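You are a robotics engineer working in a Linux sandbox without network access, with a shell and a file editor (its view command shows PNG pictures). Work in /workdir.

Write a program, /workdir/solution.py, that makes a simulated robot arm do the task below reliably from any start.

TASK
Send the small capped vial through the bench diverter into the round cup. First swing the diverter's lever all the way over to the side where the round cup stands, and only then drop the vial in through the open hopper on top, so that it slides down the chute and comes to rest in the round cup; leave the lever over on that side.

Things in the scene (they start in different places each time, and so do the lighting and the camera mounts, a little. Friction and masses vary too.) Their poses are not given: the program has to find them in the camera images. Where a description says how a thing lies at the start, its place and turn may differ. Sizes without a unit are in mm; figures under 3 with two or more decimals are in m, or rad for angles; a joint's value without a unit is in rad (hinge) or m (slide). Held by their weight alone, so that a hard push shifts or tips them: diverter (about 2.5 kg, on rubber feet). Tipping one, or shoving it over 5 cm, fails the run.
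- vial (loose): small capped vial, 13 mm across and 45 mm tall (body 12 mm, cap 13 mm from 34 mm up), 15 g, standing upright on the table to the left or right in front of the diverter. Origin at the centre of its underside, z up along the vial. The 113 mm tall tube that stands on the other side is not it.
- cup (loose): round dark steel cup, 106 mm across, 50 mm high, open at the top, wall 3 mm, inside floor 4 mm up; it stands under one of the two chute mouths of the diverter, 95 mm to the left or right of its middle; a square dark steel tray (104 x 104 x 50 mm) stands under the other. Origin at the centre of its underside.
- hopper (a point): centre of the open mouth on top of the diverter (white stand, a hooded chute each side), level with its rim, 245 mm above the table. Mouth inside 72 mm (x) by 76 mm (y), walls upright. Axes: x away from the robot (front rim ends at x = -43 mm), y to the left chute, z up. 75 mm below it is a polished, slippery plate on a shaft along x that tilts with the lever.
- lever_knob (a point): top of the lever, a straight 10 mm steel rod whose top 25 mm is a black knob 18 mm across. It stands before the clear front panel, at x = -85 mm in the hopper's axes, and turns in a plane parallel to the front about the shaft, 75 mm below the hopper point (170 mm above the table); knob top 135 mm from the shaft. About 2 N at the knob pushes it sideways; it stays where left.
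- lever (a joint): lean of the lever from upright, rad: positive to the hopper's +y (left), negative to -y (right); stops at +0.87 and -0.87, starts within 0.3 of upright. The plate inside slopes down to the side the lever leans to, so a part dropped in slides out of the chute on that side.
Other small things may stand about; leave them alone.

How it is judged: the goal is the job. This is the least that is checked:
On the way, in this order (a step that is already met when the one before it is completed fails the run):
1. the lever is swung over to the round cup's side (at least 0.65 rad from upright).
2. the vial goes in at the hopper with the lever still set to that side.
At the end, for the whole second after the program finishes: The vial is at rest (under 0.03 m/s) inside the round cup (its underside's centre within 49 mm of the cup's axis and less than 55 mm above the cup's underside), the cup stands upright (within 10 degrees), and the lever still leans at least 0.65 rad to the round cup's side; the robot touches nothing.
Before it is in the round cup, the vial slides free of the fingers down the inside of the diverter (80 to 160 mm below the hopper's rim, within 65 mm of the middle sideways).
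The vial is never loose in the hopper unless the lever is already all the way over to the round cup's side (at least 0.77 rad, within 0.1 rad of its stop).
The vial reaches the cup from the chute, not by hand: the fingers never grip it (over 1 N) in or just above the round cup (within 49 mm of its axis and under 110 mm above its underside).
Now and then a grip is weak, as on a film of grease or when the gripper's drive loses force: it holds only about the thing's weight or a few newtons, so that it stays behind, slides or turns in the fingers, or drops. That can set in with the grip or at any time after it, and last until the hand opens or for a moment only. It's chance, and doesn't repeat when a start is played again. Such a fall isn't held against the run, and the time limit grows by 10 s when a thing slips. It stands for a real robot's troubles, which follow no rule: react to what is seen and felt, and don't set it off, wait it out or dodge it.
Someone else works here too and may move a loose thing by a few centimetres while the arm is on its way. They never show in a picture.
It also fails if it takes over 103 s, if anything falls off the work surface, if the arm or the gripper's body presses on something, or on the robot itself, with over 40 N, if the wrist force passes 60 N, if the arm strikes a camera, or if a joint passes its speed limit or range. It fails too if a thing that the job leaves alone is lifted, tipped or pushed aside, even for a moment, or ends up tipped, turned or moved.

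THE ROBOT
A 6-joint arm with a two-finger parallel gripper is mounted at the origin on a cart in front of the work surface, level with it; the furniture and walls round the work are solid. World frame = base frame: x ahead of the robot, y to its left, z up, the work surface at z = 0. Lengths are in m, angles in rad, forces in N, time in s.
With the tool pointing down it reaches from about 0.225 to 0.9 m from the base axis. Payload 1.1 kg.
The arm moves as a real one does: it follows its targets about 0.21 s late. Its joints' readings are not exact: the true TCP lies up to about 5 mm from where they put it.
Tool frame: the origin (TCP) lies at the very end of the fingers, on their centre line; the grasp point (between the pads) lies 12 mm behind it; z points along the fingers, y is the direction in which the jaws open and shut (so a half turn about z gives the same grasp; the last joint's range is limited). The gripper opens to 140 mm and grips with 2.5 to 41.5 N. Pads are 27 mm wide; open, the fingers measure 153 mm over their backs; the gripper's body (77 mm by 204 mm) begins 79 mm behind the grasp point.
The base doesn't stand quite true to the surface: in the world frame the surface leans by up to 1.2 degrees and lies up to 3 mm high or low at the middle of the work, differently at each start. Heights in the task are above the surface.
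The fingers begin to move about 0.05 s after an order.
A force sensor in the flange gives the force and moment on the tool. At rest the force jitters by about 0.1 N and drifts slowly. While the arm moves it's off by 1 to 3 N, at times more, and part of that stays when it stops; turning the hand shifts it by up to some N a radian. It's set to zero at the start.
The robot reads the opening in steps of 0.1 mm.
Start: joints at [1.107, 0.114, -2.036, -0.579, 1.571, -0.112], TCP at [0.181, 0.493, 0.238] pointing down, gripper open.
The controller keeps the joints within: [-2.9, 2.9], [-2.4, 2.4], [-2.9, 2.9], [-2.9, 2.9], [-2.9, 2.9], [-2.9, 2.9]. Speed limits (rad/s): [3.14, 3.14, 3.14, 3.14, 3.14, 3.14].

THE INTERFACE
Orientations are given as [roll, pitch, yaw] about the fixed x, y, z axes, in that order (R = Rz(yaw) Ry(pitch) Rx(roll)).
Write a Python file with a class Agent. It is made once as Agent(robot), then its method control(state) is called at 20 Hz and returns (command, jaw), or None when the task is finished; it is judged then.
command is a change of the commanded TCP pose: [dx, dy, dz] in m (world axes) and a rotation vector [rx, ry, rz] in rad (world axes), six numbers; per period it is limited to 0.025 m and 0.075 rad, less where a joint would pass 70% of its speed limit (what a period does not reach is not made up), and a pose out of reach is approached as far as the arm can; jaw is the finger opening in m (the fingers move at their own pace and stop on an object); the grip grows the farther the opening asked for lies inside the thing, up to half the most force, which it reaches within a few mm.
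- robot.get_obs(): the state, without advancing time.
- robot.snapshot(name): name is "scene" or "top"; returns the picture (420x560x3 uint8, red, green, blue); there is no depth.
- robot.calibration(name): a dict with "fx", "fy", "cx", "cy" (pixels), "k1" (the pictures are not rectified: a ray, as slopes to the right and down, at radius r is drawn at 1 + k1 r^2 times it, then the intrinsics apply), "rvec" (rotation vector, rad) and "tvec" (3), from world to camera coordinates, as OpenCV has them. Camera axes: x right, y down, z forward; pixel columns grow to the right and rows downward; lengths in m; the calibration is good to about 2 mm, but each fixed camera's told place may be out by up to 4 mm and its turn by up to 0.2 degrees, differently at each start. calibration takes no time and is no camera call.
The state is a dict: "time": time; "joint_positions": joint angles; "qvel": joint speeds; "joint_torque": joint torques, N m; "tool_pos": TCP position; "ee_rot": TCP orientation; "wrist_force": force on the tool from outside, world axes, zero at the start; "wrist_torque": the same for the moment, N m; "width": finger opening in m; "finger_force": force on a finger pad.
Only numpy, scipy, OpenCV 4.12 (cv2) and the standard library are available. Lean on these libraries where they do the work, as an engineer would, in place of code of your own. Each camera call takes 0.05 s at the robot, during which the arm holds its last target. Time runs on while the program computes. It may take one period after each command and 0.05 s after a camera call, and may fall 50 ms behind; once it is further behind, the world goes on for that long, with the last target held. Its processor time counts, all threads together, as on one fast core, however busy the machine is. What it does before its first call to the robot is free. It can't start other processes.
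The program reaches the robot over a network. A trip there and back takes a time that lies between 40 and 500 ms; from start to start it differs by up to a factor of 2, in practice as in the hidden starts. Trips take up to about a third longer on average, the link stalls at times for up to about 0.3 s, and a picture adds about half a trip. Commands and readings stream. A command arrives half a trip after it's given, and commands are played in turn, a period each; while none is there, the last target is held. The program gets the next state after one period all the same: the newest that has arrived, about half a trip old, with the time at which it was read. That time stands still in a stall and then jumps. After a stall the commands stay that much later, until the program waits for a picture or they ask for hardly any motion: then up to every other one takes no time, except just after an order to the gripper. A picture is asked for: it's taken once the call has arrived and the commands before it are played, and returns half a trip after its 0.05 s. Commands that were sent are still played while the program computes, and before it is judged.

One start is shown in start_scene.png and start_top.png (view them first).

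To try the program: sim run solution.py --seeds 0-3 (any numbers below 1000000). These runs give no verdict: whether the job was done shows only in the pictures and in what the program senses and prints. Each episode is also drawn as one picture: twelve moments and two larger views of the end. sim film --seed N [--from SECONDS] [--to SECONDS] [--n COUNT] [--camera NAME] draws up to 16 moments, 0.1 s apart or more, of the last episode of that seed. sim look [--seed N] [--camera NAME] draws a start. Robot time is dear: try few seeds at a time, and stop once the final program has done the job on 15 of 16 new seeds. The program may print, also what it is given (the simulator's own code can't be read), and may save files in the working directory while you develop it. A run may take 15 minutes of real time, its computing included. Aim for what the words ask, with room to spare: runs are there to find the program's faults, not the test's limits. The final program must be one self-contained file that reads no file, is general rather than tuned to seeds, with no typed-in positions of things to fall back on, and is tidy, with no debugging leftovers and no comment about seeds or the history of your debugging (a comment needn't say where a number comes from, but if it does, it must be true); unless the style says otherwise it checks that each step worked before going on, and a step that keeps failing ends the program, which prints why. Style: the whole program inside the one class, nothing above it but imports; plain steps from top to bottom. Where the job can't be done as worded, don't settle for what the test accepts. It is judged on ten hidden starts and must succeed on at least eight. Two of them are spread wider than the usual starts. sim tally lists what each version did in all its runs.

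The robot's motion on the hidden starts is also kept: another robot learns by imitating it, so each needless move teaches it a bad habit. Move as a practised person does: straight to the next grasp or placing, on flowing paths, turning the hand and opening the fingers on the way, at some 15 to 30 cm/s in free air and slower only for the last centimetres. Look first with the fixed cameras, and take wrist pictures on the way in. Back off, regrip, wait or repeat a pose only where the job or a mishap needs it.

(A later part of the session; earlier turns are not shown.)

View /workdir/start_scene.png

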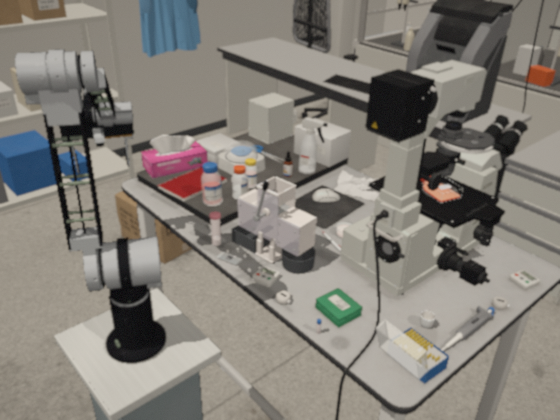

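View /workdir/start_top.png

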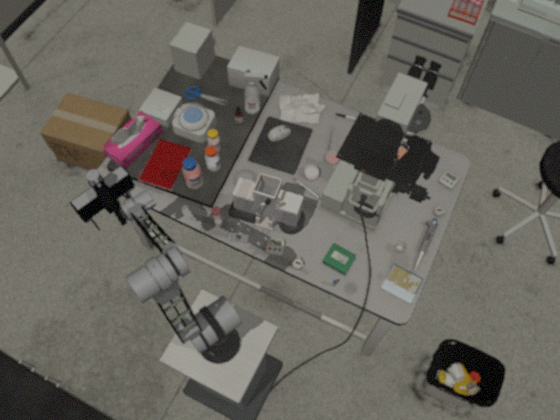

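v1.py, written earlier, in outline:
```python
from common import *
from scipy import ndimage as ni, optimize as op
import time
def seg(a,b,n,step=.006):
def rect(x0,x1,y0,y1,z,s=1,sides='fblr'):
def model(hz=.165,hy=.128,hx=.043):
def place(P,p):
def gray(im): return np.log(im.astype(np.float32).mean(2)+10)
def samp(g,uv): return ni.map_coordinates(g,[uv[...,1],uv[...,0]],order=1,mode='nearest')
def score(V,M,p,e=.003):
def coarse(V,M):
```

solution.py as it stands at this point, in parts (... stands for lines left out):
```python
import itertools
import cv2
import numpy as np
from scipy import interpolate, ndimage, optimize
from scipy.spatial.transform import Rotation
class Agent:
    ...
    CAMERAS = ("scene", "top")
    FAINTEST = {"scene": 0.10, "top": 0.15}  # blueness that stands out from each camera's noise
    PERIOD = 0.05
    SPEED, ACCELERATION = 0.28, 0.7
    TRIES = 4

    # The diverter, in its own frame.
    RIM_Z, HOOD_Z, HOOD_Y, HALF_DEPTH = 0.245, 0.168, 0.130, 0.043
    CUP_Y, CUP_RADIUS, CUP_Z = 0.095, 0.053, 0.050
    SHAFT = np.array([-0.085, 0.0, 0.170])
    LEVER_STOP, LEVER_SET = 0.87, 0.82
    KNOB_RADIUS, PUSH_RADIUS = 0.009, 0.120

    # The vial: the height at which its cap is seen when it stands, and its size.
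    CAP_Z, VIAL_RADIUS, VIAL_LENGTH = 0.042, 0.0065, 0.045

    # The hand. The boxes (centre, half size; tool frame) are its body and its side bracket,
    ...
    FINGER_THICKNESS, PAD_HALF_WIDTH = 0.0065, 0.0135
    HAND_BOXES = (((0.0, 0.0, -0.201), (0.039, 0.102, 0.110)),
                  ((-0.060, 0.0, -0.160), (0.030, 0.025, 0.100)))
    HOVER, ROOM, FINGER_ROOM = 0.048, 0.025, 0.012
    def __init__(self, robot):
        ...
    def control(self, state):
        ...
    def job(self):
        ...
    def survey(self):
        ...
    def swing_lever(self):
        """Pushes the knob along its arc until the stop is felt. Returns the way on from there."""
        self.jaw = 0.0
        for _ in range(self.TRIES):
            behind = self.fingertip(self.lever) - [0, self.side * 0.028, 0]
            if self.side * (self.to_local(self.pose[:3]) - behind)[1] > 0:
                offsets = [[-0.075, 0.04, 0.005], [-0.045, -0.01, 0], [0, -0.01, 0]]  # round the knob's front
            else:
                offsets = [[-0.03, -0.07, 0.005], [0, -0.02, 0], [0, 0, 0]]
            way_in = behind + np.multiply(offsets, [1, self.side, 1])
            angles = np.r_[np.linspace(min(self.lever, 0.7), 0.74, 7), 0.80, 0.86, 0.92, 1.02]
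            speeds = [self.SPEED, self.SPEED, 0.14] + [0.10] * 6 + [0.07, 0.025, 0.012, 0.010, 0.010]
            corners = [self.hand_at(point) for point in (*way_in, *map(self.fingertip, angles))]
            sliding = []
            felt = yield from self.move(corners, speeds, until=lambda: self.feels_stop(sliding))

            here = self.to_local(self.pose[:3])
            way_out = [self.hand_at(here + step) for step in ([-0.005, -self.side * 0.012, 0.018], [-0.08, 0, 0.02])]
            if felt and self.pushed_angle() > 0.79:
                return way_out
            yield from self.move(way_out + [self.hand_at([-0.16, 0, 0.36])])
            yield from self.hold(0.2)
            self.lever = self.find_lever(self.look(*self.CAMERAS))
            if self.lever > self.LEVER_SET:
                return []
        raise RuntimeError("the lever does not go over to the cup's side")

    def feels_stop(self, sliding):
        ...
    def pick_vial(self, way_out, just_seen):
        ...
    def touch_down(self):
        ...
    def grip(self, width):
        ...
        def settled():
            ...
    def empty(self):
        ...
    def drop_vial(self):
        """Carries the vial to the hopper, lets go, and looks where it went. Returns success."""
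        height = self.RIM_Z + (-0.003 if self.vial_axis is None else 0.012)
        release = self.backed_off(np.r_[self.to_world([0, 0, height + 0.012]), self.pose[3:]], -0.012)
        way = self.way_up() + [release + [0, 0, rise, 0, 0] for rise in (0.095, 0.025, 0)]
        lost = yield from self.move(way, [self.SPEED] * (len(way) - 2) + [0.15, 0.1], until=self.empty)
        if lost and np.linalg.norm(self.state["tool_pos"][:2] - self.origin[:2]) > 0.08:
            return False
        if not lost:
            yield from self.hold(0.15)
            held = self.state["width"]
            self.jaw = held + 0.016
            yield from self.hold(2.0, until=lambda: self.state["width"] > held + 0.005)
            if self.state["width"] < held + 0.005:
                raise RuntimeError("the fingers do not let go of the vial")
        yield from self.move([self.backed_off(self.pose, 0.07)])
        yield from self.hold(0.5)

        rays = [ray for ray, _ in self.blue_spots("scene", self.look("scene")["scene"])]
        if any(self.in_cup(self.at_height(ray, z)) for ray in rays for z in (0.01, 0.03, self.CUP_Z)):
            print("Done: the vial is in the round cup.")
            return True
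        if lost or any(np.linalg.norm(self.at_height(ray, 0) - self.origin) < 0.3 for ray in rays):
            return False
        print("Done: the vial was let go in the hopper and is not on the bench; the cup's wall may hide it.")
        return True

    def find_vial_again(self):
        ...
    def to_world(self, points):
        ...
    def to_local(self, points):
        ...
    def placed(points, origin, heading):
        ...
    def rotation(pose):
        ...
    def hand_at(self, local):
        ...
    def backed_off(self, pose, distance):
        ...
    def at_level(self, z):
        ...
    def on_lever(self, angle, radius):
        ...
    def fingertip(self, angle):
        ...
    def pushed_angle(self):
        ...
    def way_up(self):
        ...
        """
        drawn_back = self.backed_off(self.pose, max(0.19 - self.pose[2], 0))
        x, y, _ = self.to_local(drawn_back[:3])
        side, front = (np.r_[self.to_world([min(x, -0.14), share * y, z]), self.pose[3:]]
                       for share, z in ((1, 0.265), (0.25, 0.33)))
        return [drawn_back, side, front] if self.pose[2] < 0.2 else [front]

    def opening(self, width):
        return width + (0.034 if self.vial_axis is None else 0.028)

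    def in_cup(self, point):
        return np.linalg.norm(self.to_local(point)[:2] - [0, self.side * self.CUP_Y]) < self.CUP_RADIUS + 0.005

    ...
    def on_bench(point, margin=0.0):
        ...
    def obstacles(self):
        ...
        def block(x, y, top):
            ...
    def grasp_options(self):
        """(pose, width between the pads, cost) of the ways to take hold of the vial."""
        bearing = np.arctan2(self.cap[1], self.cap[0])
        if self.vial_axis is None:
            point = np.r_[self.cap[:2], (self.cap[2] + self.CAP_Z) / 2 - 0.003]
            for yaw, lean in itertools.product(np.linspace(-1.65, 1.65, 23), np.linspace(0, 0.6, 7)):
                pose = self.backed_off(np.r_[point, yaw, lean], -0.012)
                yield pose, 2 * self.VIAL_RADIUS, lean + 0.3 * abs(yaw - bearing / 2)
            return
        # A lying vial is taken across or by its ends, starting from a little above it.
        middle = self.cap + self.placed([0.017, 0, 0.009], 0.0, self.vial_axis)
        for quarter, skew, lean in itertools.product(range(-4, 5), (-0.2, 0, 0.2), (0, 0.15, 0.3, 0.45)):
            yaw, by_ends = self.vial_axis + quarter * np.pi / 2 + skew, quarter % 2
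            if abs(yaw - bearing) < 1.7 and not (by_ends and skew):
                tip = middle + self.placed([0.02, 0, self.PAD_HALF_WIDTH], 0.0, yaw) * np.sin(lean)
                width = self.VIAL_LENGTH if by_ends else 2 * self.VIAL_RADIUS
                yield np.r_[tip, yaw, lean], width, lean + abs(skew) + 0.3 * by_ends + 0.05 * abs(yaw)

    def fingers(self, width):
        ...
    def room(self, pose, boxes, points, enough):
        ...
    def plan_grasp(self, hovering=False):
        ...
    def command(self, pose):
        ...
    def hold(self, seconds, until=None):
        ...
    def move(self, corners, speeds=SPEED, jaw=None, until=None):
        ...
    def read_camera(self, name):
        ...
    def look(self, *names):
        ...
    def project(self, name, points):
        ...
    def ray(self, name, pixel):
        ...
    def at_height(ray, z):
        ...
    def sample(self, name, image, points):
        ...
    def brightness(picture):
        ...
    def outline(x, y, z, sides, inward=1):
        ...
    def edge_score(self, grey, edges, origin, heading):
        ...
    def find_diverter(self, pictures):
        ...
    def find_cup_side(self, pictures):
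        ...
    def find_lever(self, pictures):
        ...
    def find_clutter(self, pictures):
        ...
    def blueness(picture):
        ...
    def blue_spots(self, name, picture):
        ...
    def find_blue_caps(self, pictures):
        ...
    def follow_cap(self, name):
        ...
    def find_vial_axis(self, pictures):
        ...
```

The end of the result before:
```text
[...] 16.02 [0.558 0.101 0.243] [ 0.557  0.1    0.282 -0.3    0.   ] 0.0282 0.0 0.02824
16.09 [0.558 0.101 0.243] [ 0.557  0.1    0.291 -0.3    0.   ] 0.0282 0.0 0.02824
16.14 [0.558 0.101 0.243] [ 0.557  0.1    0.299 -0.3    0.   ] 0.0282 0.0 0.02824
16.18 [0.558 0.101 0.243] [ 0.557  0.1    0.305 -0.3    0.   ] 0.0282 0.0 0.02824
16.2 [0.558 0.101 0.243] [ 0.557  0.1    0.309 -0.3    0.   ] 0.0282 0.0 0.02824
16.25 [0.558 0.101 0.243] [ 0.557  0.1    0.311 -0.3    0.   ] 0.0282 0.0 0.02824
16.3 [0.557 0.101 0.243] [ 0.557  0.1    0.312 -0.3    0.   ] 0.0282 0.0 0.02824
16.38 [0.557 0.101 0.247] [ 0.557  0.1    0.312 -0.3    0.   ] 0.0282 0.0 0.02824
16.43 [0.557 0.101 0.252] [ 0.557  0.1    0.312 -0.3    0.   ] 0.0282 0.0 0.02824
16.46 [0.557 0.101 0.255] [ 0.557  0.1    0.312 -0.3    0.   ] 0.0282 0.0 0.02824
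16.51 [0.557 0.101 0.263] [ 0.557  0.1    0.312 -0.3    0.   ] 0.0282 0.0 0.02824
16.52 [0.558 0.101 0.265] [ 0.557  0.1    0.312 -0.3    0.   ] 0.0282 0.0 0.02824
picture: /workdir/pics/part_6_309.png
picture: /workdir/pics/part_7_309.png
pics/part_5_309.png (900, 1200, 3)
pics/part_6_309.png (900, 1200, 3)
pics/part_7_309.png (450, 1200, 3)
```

```bash
cd /workdir && rm -f /tmp/f_*; for t in 15.6 15.7 15.8 15.9 16.0 16.1 16.2 16.3 16.5 17.0; do for c in scene top; do p=$(sim film --seed 309 --from $t --to $t --n 1 --camera $c | awk '{print $2}'); cp $p /tmp/f_${c}_$t.png; done; done; python3 - <<'E'
import cv2,glob
t=[]
for c,(y,x) in (('scene',(175,225)),('top',(165,220))):
  for f in sorted(glob.glob('/tmp/f_%s*'%c)):
    a=cv2.resize(cv2.imread(f)[y:y+100,x:x+90],(360,400),interpolation=cv2.INTER_CUBIC);cv2.putText(a,f[-8:-4],(5,20),0,.7,(0,255,255),2);t.append(a)
cv2.imwrite('z.png',cv2.vconcat([cv2.hconcat(t[i:i+5]) for i in range(0,20,5)]))
E
```

View /workdir/z.png

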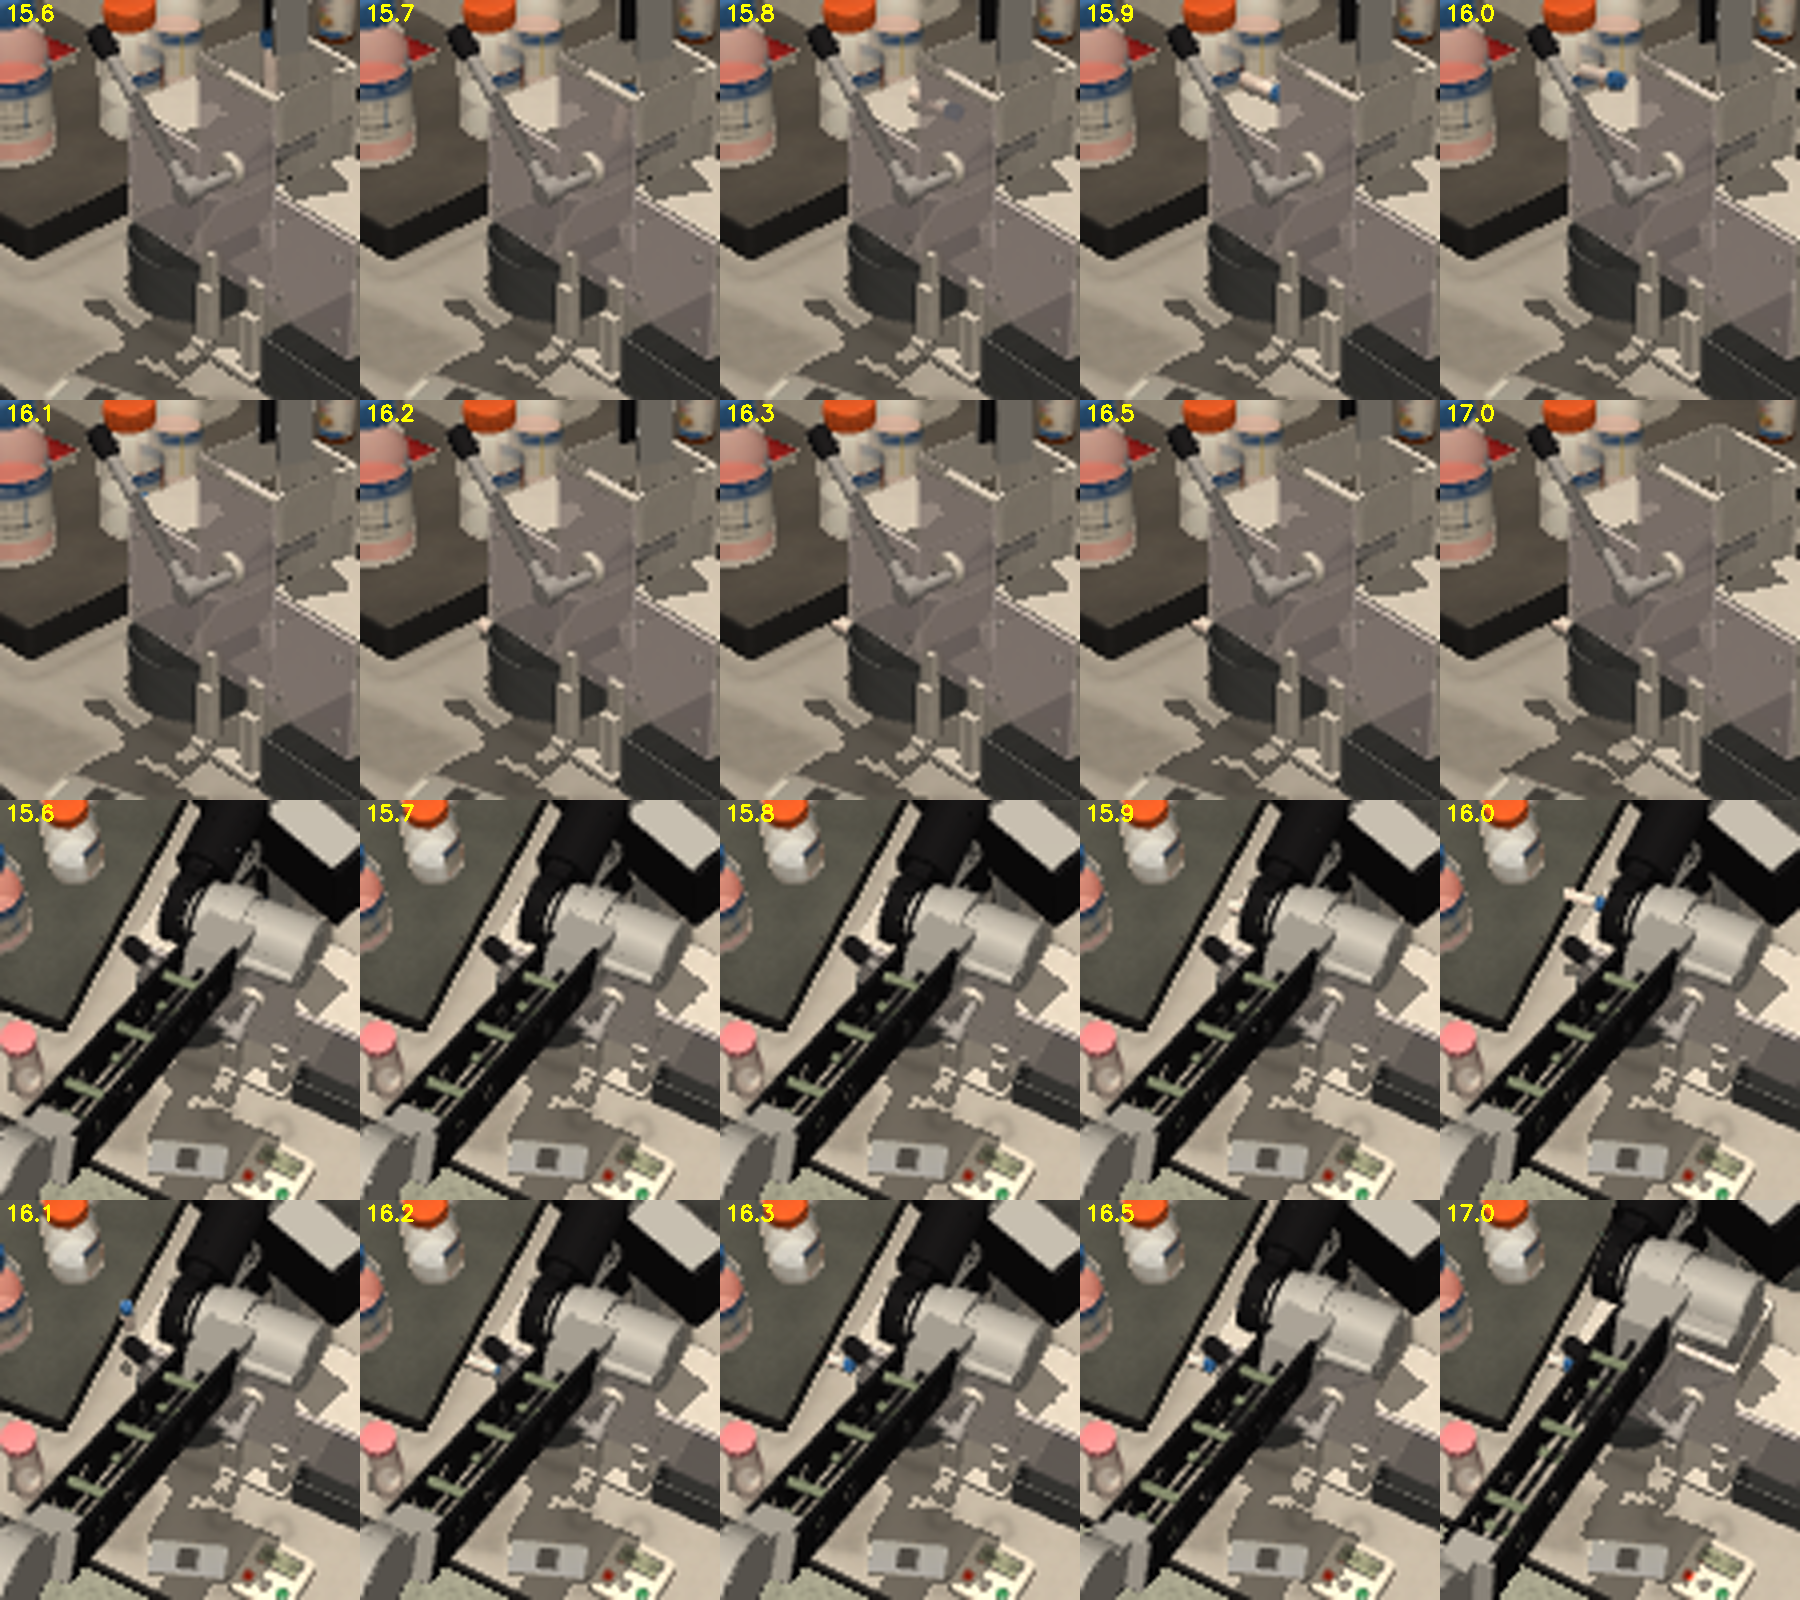

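```bash
cd /workdir && python3 - <<'E'
from v1 import *
fs=sorted(glob.glob('logs/*'))
t=[]
for f in [fs[-4],fs[-3],fs[-6]]:
  d=pickle.load(open(f,'rb'));P=np.r_[d['origin'],d['heading']]
  for k in (0,-2):
    n,im,o,p=d['P'][k]
    c=proj(d['cal'][n],place(np.array([0,-.02,.18]),P));S=10
    a=cv2.resize(cv2.getRectSubPix(im,(64,64),tuple(c)),None,fx=S,fy=S,interpolation=cv2.INTER_CUBIC)
    a=np.clip((a.astype(float)-60)*1.7,0,255).astype(np.uint8)
    for z in (.245,.225,.205,.185,.168):
      u=(proj(d['cal'][n],place(np.array([.043,-.044,z]),P))-c+32)*S
      cv2.circle(a,tuple(u.astype(int).tolist()),3,(255,0,0),-1);cv2.putText(a,str(z),tuple((u+[8,0]).astype(int).tolist()),0,.45,(255,0,0))
    for y in (-.06,-.08,-.1,-.13):
      u=(proj(d['cal'][n],place(np.array([.043,y,.168]),P))-c+32)*S
      cv2.circle(a,tuple(u.astype(int).tolist()),3,(0,0,255),-1)
    t.append(a)
cv2.imwrite('z.png',cv2.vconcat([cv2.hconcat(t[0::2]),cv2.hconcat(t[1::2])])[...,::-1])
E
```

View /workdir/z.png

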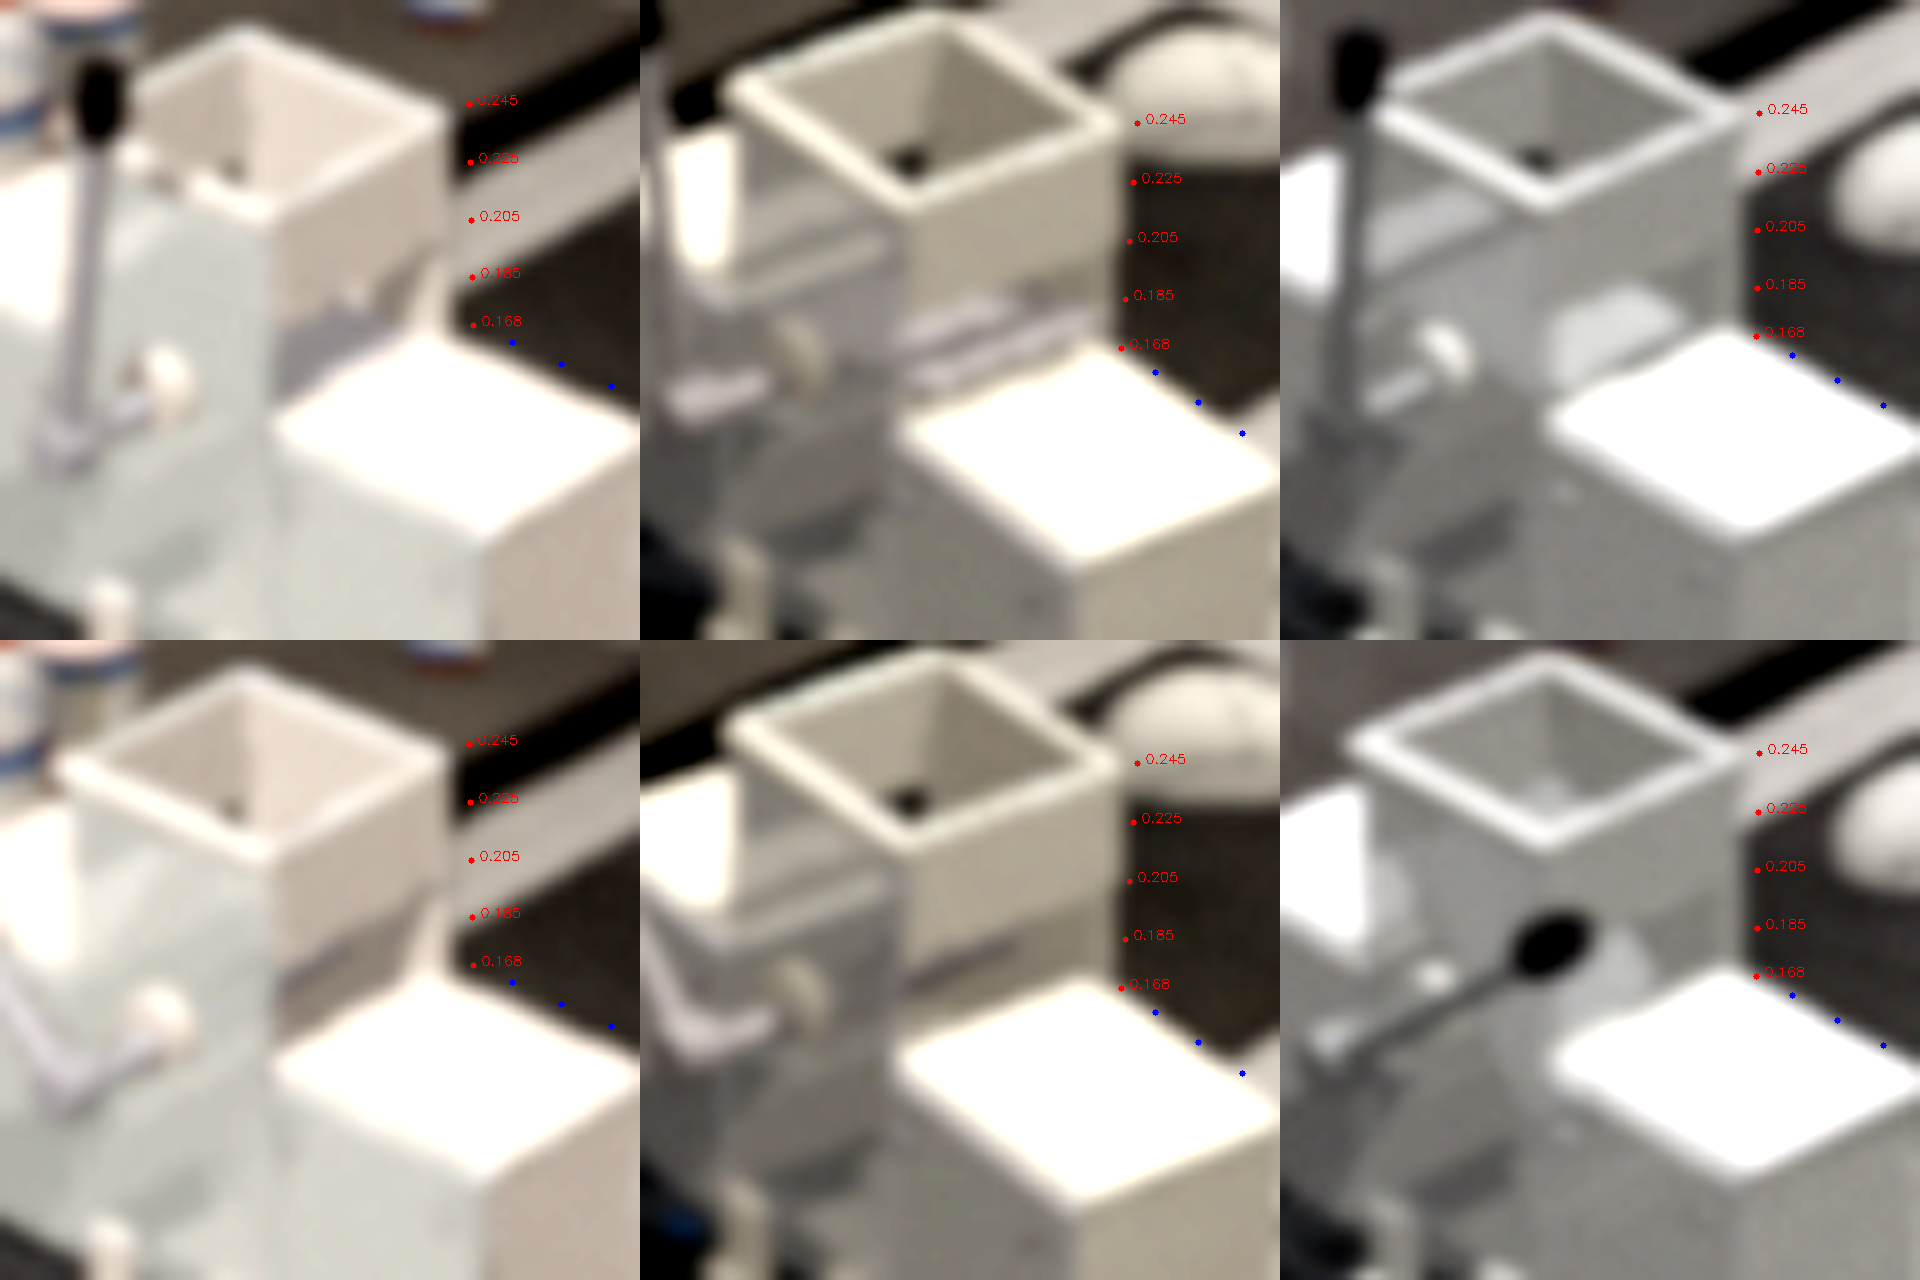

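```bash
cd /workdir && cat > drop2d.py <<'E'
import numpy as np
rng=np.random.default_rng(0)
def run(y0,zf,N=300,tilt=0.):
    m=.015;I=m*(.045**2/12+.0065**2/4)
    y=y0+rng.normal(0,.002,N);z=zf+.0225+rng.normal(0,.003,N);a=rng.normal(tilt,.04,N)
    vy=0*y;vz=0*y-rng.uniform(0,.08,N);w=0*y
    mu=rng.uniform(.03,.25,N);zeta=rng.uniform(.25,1,N);k=3000
    # boxes: centre, half, angle
    B=[((0,.17),(.055,.002),-.87),((.041,.22),(.003,.025),0),((.089,.166),(.042,.002),0),((.04+.03*np.cos(.75),.122-.03*np.sin(.75)),(.035,.002),-.75)]
    pts=np.array([(s*.006,l) for s in(-1,1) for l in np.linspace(-.0225,.0225,13)]+[(0,-.0225),(0,.0225),(.003,-.0225),(-.003,-.0225)])
    dt=4e-5;hit=np.zeros(N,bool);hi=np.zeros(N)
    for i in range(int(.45/dt)):
        c,s=np.cos(a)[:,None],np.sin(a)[:,None]
        ry,rz=c*pts[:,0]-s*pts[:,1],s*pts[:,0]+c*pts[:,1]
        Fy=0*y;Fz=0*y-m*9.81;T=0*y
        for j,((cy,cz),(hy,hz),b) in enumerate(B):
            py,pz=y[:,None]+ry-cy,z[:,None]+rz-cz
            u,v=np.cos(b)*py+np.sin(b)*pz,-np.sin(b)*py+np.cos(b)*pz
            du,dv=hy-abs(u),hz-abs(v);ins=(du>0)&(dv>0)
            if j==2: hi=np.maximum(hi,np.where((abs(py+cy-.047)<.002),pz+cz,0).max(1))
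            if not ins.any():continue
            nu,nv=np.where(du<dv,np.sign(u),0),np.where(du<dv,0,np.sign(v));d=np.minimum(du,dv)
            ny,nz=np.cos(b)*nu-np.sin(b)*nv,np.sin(b)*nu+np.cos(b)*nv
            qy,qz=vy[:,None]-w[:,None]*rz,vz[:,None]+w[:,None]*ry
            vn=qy*ny+qz*nz;vt=-qy*nz+qz*ny;n=np.maximum(ins.sum(1,keepdims=True),1)
            f=np.maximum(k*3*d-2*zeta[:,None]*np.sqrt(3*k*m/2)*vn,0)*ins/n
            ft=-(mu[:,None] if j!=2 else .3)*f*np.tanh(vt/.02)
            fy,fz=f*ny-ft*nz,f*nz+ft*ny
            Fy+=fy.sum(1);Fz+=fz.sum(1);T+=(ry*fz-rz*fy).sum(1)
            if j==2: hit|=ins.any(1)
        vy+=Fy/m*dt;vz+=Fz/m*dt;w+=T/I*dt;y+=vy*dt;z+=vz*dt;a+=w*dt
        if i==int(.3/dt): return ((z>.165)&(y>.03)).mean(),hit.mean(),np.percentile(hi,[50,98])
from multiprocessing import Pool
C=[(y0,zf) for zf in(.225,.215,.205,.195) for y0 in(-.007,0,.005,.010,.015,.022)]
with Pool() as p:
    for c,r in zip(C,p.starmap(run,C)): print(c,'escape %.2f touch roof %.2f'%r[:2],r[2].round(3))
E
time python3 drop2d.py
```

```text
(-0.007, 0.225) escape 0.00 touch roof 0.00 [0.139 0.143]
(0, 0.225) escape 0.00 touch roof 0.00 [0.139 0.148]
(0.005, 0.225) escape 0.00 touch roof 0.00 [0.139 0.156]
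(0.01, 0.225) escape 0.00 touch roof 0.00 [0.144 0.158]
(0.015, 0.225) escape 0.00 touch roof 0.00 [0.149 0.157]
(0.022, 0.225) escape 0.00 touch roof 0.00 [0.148 0.154]
(-0.007, 0.215) escape 0.00 touch roof 0.00 [0.139 0.143]
(0, 0.215) escape 0.00 touch roof 0.00 [0.139 0.144]
(0.005, 0.215) escape 0.00 touch roof 0.00 [0.139 0.155]
(0.01, 0.215) escape 0.00 touch roof 0.00 [0.14  0.157]
(0.015, 0.215) escape 0.00 touch roof 0.00 [0.147 0.156]
(0.022, 0.215) escape 0.00 touch roof 0.00 [0.147 0.154]
(-0.007, 0.205) escape 0.00 touch roof 0.00 [0.139 0.142]
(0, 0.205) escape 0.00 touch roof 0.00 [0.139 0.143]
(0.005, 0.205) escape 0.00 touch roof 0.00 [0.139 0.151]
(0.01, 0.205) escape 0.00 touch roof 0.00 [0.139 0.156]
(0.015, 0.205) escape 0.00 touch roof 0.00 [0.145 0.154]
(0.022, 0.205) escape 0.00 touch roof 0.00 [0.147 0.153]
(-0.007, 0.195) escape 0.00 touch roof 0.00 [0.139 0.144]
(0, 0.195) escape 0.00 touch roof 0.00 [0.139 0.142]
(0.005, 0.195) escape 0.00 touch roof 0.00 [0.139 0.142]
(0.01, 0.195) escape 0.00 touch roof 0.00 [0.139 0.152]
(0.015, 0.195) escape 0.00 touch roof 0.00 [0.143 0.153]
(0.022, 0.195) escape 0.00 touch roof 0.00 [0.146 0.152]

real	0m25.020s
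user	1m31.383s
sys	0m0.118s
```

```bash
cd /workdir && cat > drops.py <<'E'
from v1 import *
import sys,subprocess,re
rows=[]
for arg in sys.argv[1:]:
  seed,tag=arg.split(':');f=glob.glob('logs/*%s.pkl'%tag)[0];d=pickle.load(open(f,'rb'))
  held=[st['time'] for st,p,j in d['L'] if st['finger_force']>5 and st['tool_pos'][2]>.2 and st['width']>.01][-1]
  c=proj(d['cal']['scene'],place(np.array([0,d['side']*.02,.17]),np.r_[d['origin'],d['heading']]))*600/560
  r=[]
  for t in np.round(held,1)+np.arange(0.1,.65,.1):
    o=subprocess.run(f'sim film --seed {seed} --from {t:.2f} --to {t:.2f} --n 1 --camera scene',shell=True,capture_output=True,text=True).stdout
    a=cv2.imread(o.split()[-1]);a=cv2.resize(cv2.getRectSubPix(a,(64,72),tuple(c)),None,fx=5,fy=5,interpolation=cv2.INTER_CUBIC)
    cv2.putText(a,f'{seed} +{t-held:.2f}',(5,20),0,.7,(0,255,255),2);r.append(a)
  rows.append(cv2.hconcat(r))
cv2.imwrite('z.png',cv2.vconcat(rows))
E
python3 drops.py 309:9665 300:9595 307:9576 313:9882 312:9574
```

View /workdir/z.png

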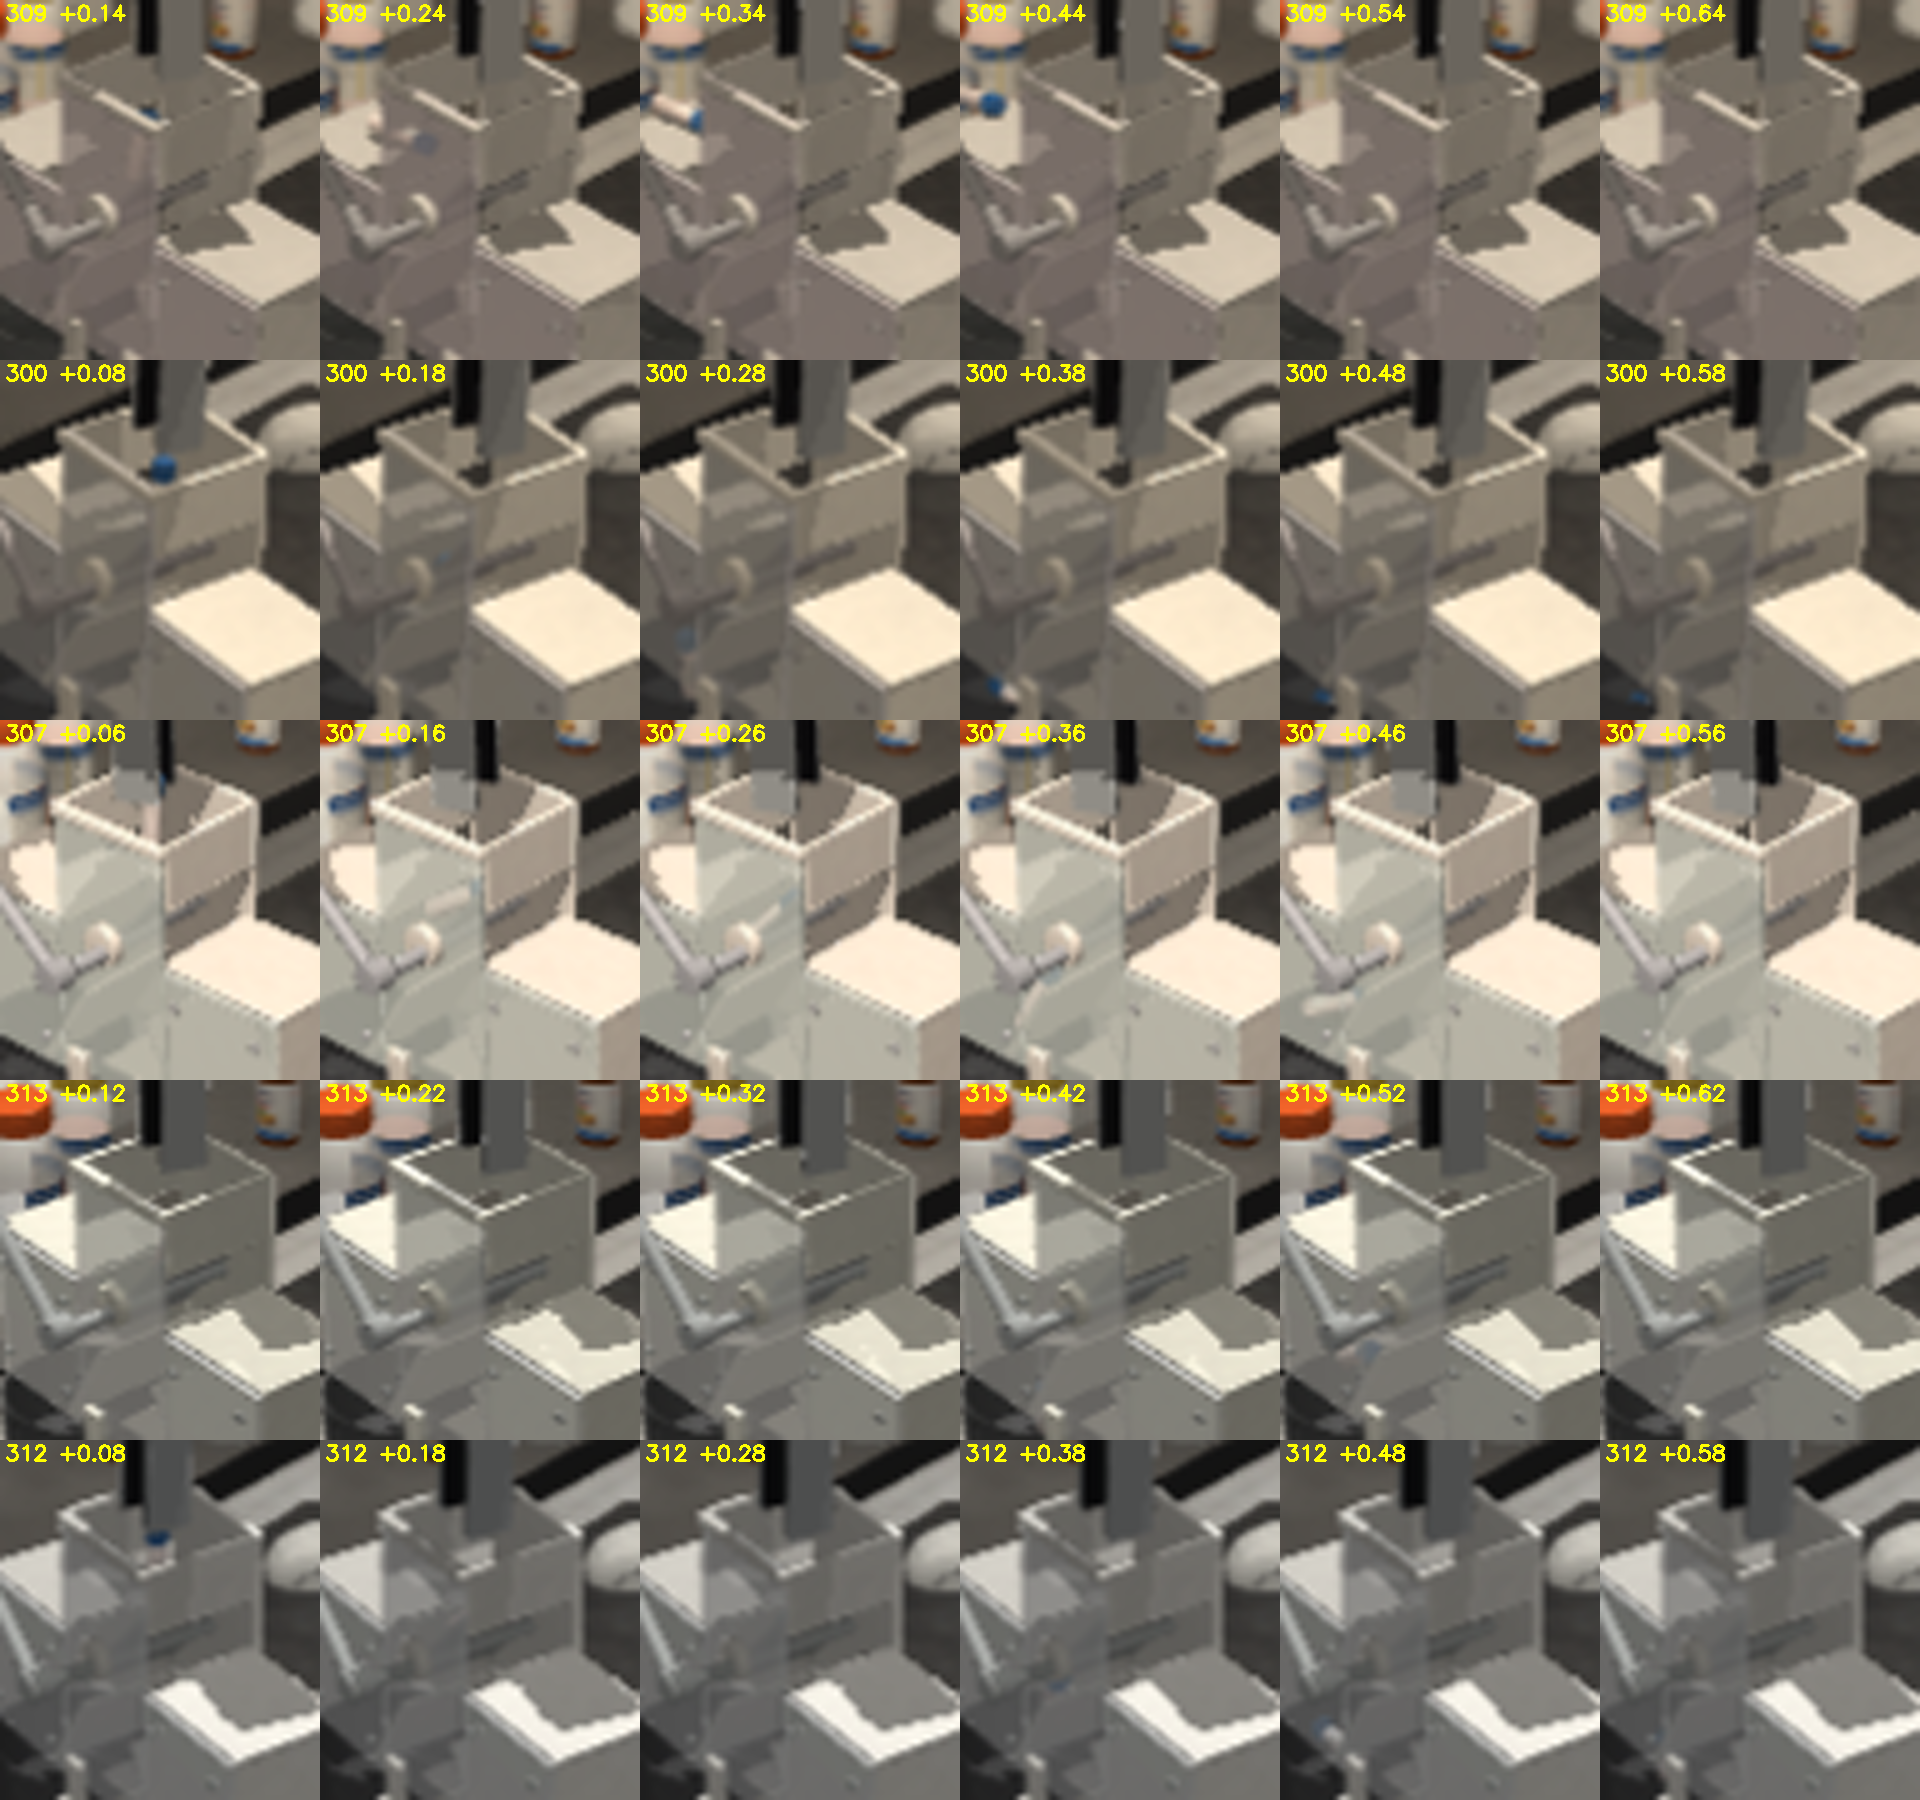

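```bash
cd /workdir && python3 - <<'E'
s=open('drop2d.py').read()
s=s.replace("-.75)]","-.75),((0,.17),(.0055,.0055),None)]")
s=s.replace("            u,v=np.cos(b)*py","            round_=b is None;b=b or 0\n            u,v=np.cos(b)*py")
s=s.replace("            if j==2: hi=","            if round_: rr=np.hypot(u,v);ins=rr<hy\n            if j==2: hi=")
s=s.replace("            ny,nz=np.cos","            if round_: nu,nv,d=u/rr,v/rr,hy-rr\n            ny,nz=np.cos")
s=s.replace("zeta=rng.uniform(.25,1,N)","zeta=rng.uniform(.1,.8,N)")
s=s.replace("(.225,.215,.205,.195) for y0 in(-.007,0,.005,.010,.015,.022)","(.225,.215,.200) for y0 in(-.012,-.006,0,.005,.009,.013,.017,.022)")
open('drop2d.py','w').write(s)
E
python3 drop2d.py
```

```text
(-0.012, 0.225) escape 0.00 touch roof 0.06 [0.152 0.17 ]
(-0.006, 0.225) escape 0.00 touch roof 0.19 [0.153 0.181]
(0, 0.225) escape 0.04 touch roof 0.28 [0.14  0.191]
(0.005, 0.225) escape 0.01 touch roof 0.13 [0.142 0.19 ]
(0.009, 0.225) escape 0.03 touch roof 0.33 [0.155 0.191]
(0.013, 0.225) escape 0.00 touch roof 0.26 [0.155 0.183]
(0.017, 0.225) escape 0.00 touch roof 0.07 [0.152 0.174]
(0.022, 0.225) escape 0.00 touch roof 0.00 [0.15  0.161]
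(-0.012, 0.215) escape 0.00 touch roof 0.07 [0.152 0.169]
(-0.006, 0.215) escape 0.00 touch roof 0.17 [0.149 0.178]
(0, 0.215) escape 0.02 touch roof 0.18 [0.   0.19]
(0.005, 0.215) escape 0.00 touch roof 0.12 [0.142 0.182]
(0.009, 0.215) escape 0.01 touch roof 0.34 [0.156 0.189]
(0.013, 0.215) escape 0.00 touch roof 0.23 [0.15 0.18]
(0.017, 0.215) escape 0.00 touch roof 0.03 [0.149 0.168]
(0.022, 0.215) escape 0.00 touch roof 0.00 [0.149 0.16 ]
(-0.012, 0.2) escape 0.00 touch roof 0.04 [0.    0.171]
(-0.006, 0.2) escape 0.00 touch roof 0.13 [0.145 0.18 ]
(0, 0.2) escape 0.01 touch roof 0.07 [0.    0.182]
(0.005, 0.2) escape 0.01 touch roof 0.05 [0.    0.173]
(0.009, 0.2) escape 0.00 touch roof 0.18 [0.147 0.183]
(0.013, 0.2) escape 0.00 touch roof 0.17 [0.15  0.178]
(0.017, 0.2) escape 0.00 touch roof 0.02 [0.147 0.165]
(0.022, 0.2) escape 0.00 touch roof 0.00 [0.149 0.159]
```

```bash
cd /workdir && cp solution.py solution_v17.py && python3 - <<'E'
s=open('solution.py').read()
def rep(a,b):
    global s
    assert s.count(a)==1,a
    s=s.replace(a,b)
rep('''        height = self.RIM_Z + (-0.003 if self.vial_axis is None else 0.012)
        release = self.backed_off(np.r_[self.to_world([0, 0, height + 0.012]), self.pose[3:]], -0.012)
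''','''        # An upright vial goes in over the plate's lower half: from the shaft it could bounce out over the hood.
        spot = self.to_world([0, self.side * self.DROP_Y if self.vial_axis is None else 0, 0])
        height = self.RIM_Z + 0.009 + self.PAD_HALF_WIDTH * np.sin(self.pose[4])
        release = np.r_[(self.pose[:3] + spot - self.vial_middle())[:2], height, self.pose[3:]]
''')
rep('''            yield from self.hold(0.15)
            held''','''            yield from self.hold(0.2)
            held''')
rep('''        yield from self.move([self.backed_off(self.pose, 0.07)])
        yield from self.hold(0.5)

        rays = [ray for ray, _ in self.blue_spots("scene", self.look("scene")["scene"])]
        if any(self.in_cup(self.at_height(ray, z)) for ray in rays for z in (0.01, 0.03, self.CUP_Z)):
            print("Done: the vial is in the round cup.")
            return True
        if lost or any(np.linalg.norm(self.at_height(ray, 0) - self.origin) < 0.3 for ray in rays):
            return False
        print("Done: the vial was let go in the hopper and is not on the bench; the cup's wall may hide it.")
        return True
''','''        yield from self.move([self.backed_off(self.pose, 0.06)])
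        yield from self.hold(0.5)

        for name in self.CAMERAS:
            rays = [ray for ray, _ in self.blue_spots(name, self.look(name)[name])]
            if any(self.in_cup(self.at_height(ray, z)) for ray in rays for z in (0.01, 0.03, self.CUP_Z)):
                print("Done: the vial is in the round cup.")
                return True
            if any(np.linalg.norm(self.at_height(ray, 0) - self.origin) < 0.3 for ray in rays):
                return False
        if not lost:
            print("Done: the vial was let go in the hopper and is not seen on the bench; the cup may hide it.")
        return not lost
''')
rep('''    CUP_Y, CUP_RADIUS, CUP_Z = 0.095, 0.053, 0.050
''','''    CUP_Y, CUP_RADIUS, CUP_Z = 0.095, 0.053, 0.050
    DROP_Y = 0.017
''')
rep('''    def opening(self, width):''','''    def vial_middle(self):
        """The point over the vial's middle at the height of its cap."""
        return self.cap if self.vial_axis is None else self.placed([0.017, 0, 0], self.cap, self.vial_axis)

    def opening(self, width):''')
rep("middle = self.cap + self.placed([0.017, 0, 0.009], 0.0, self.vial_axis)","middle = self.vial_middle() + [0, 0, 0.009]")
open('solution.py','w').write(s)
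E
awk 'length>120' solution.py; cat solution.py tail.py > dev.py && sim run dev.py --seeds 309,303,313 2>&1 | tail -50; cat t2.py
```

```text
seed 309: ran (28.64 s, 0.28 s of it while the program computed)
  peaks (forces smoothed over 0.04 s; joint_speed as a share of its limit): {'wrist_N': 8.88, 'joint_speed': 0.27}
  printed:
    logs/r_1799222251377.pkl
    0.00 lever 0.03
    0.00 div [0.557 0.1   0.   ] 0.01 side 1 lever 0.03 vial [ 0.386 -0.287  0.035] [-0.177 -0.385  0.035]
    6.20 stop at 0.843 1.14
    6.20 grasp [ 0.386 -0.287  0.035] None (array([ 0.386, -0.287,  0.023, -0.3  ,  0.   ]), 0.013)
    11.44 grip True 0.0122 20.7
    16.88 again [ 0.557  0.117  0.314 -0.3    0.   ]
    Giving up: the vial is nowhere to be seen
seed 303: ran (21.22 s, 0.28 s of it while the program computed)
  peaks (forces smoothed over 0.04 s; joint_speed as a share of its limit): {'wrist_N': 11.77, 'joint_speed': 0.38}
  printed:
    logs/r_1799222251378.pkl
    0.00 lever 0.3
    0.00 div [0.544 0.014 0.   ] -0.07 side -1 lever 0.3 vial [ 0.496 -0.175  0.051] [-0.035 -0.192  0.051]
    6.05 stop at 0.877 1.5
    6.05 grasp [ 0.496 -0.175  0.051] None (array([ 0.496, -0.175,  0.031,  1.5  ,  0.   ]), 0.013)
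    10.89 grip True 0.0122 20.8
    Done: the vial is in the round cup.
    15.60 end
    18.60 lever 0.86
seed 313: ran (24.91 s, 0.27 s of it while the program computed)
  peaks (forces smoothed over 0.04 s; joint_speed as a share of its limit): {'wrist_N': 13.28, 'joint_speed': 0.28}; upsets: ['vial was moved 16 mm at 9.9 s']
  printed:
    logs/r_1799222251381.pkl
    0.00 lever -0.01
    0.00 div [0.526 0.112 0.   ] -0.03 side 1 lever -0.01 vial [ 0.387 -0.288  0.05 ] [-0.129 -0.404  0.05 ]
    7.17 stop at 0.911 1.55
    7.17 grasp [ 0.387 -0.288  0.05 ] None (array([ 0.387, -0.288,  0.031, -0.3  ,  0.   ]), 0.013)
    10.55 grasp [ 0.375 -0.298  0.05 ] None (array([ 0.375, -0.298,  0.031, -0.3  ,  0.   ]), 0.013)
    12.89 grip True 0.0121 20.7
    Done: the vial was let go in the hopper and is not seen on the bench; the cup may hide it.
    18.27 end
    22.24 lever 0.87
seed 303 drawn, picture: /workdir/pics/film_108_303.png
seed 309 drawn, picture: /workdir/pics/film_108_309.png
seed 313 drawn, picture: /workdir/pics/film_108_313.png
3 run
    fired=0
    def drop_vial(s):
        g=super().drop_vial()
        if s.fired: return (yield from g)
        s.fired=1;H=HEIGHTS[int(s.origin[0]*1e5)%len(HEIGHTS)];k=0;s.note('will drop at',H)
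        while True:
            try: c,j=next(g)
            except StopIteration as e: return e.value
            if s.pose[2]>H and k<4: k+=1;j=.02
            yield c,j
    def find_vial_axis(s,p):
        s.marks=getattr(s,'marks',[]);a=super().find_vial_axis(p)
        t=[]
        for n in p:
            uv=s.project(n,s.cap);e=s.project(n,s.cap+s.placed([.05,0,0],0,a))-uv
            c=cv2.resize(cv2.getRectSubPix(p[n].astype(np.uint8),(50,50),tuple(uv)),(300,300),interpolation=cv2.INTER_CUBIC);cv2.circle(c,(int(150+6*e[0]),int(150+6*e[1])),4,(255,0,0),-1);t.append(c)
        cv2.imwrite('ax/%s_%d.png'%(s.name[-12:-4],len(s.P)),cv2.hconcat(t)[...,::-1]);return a
```

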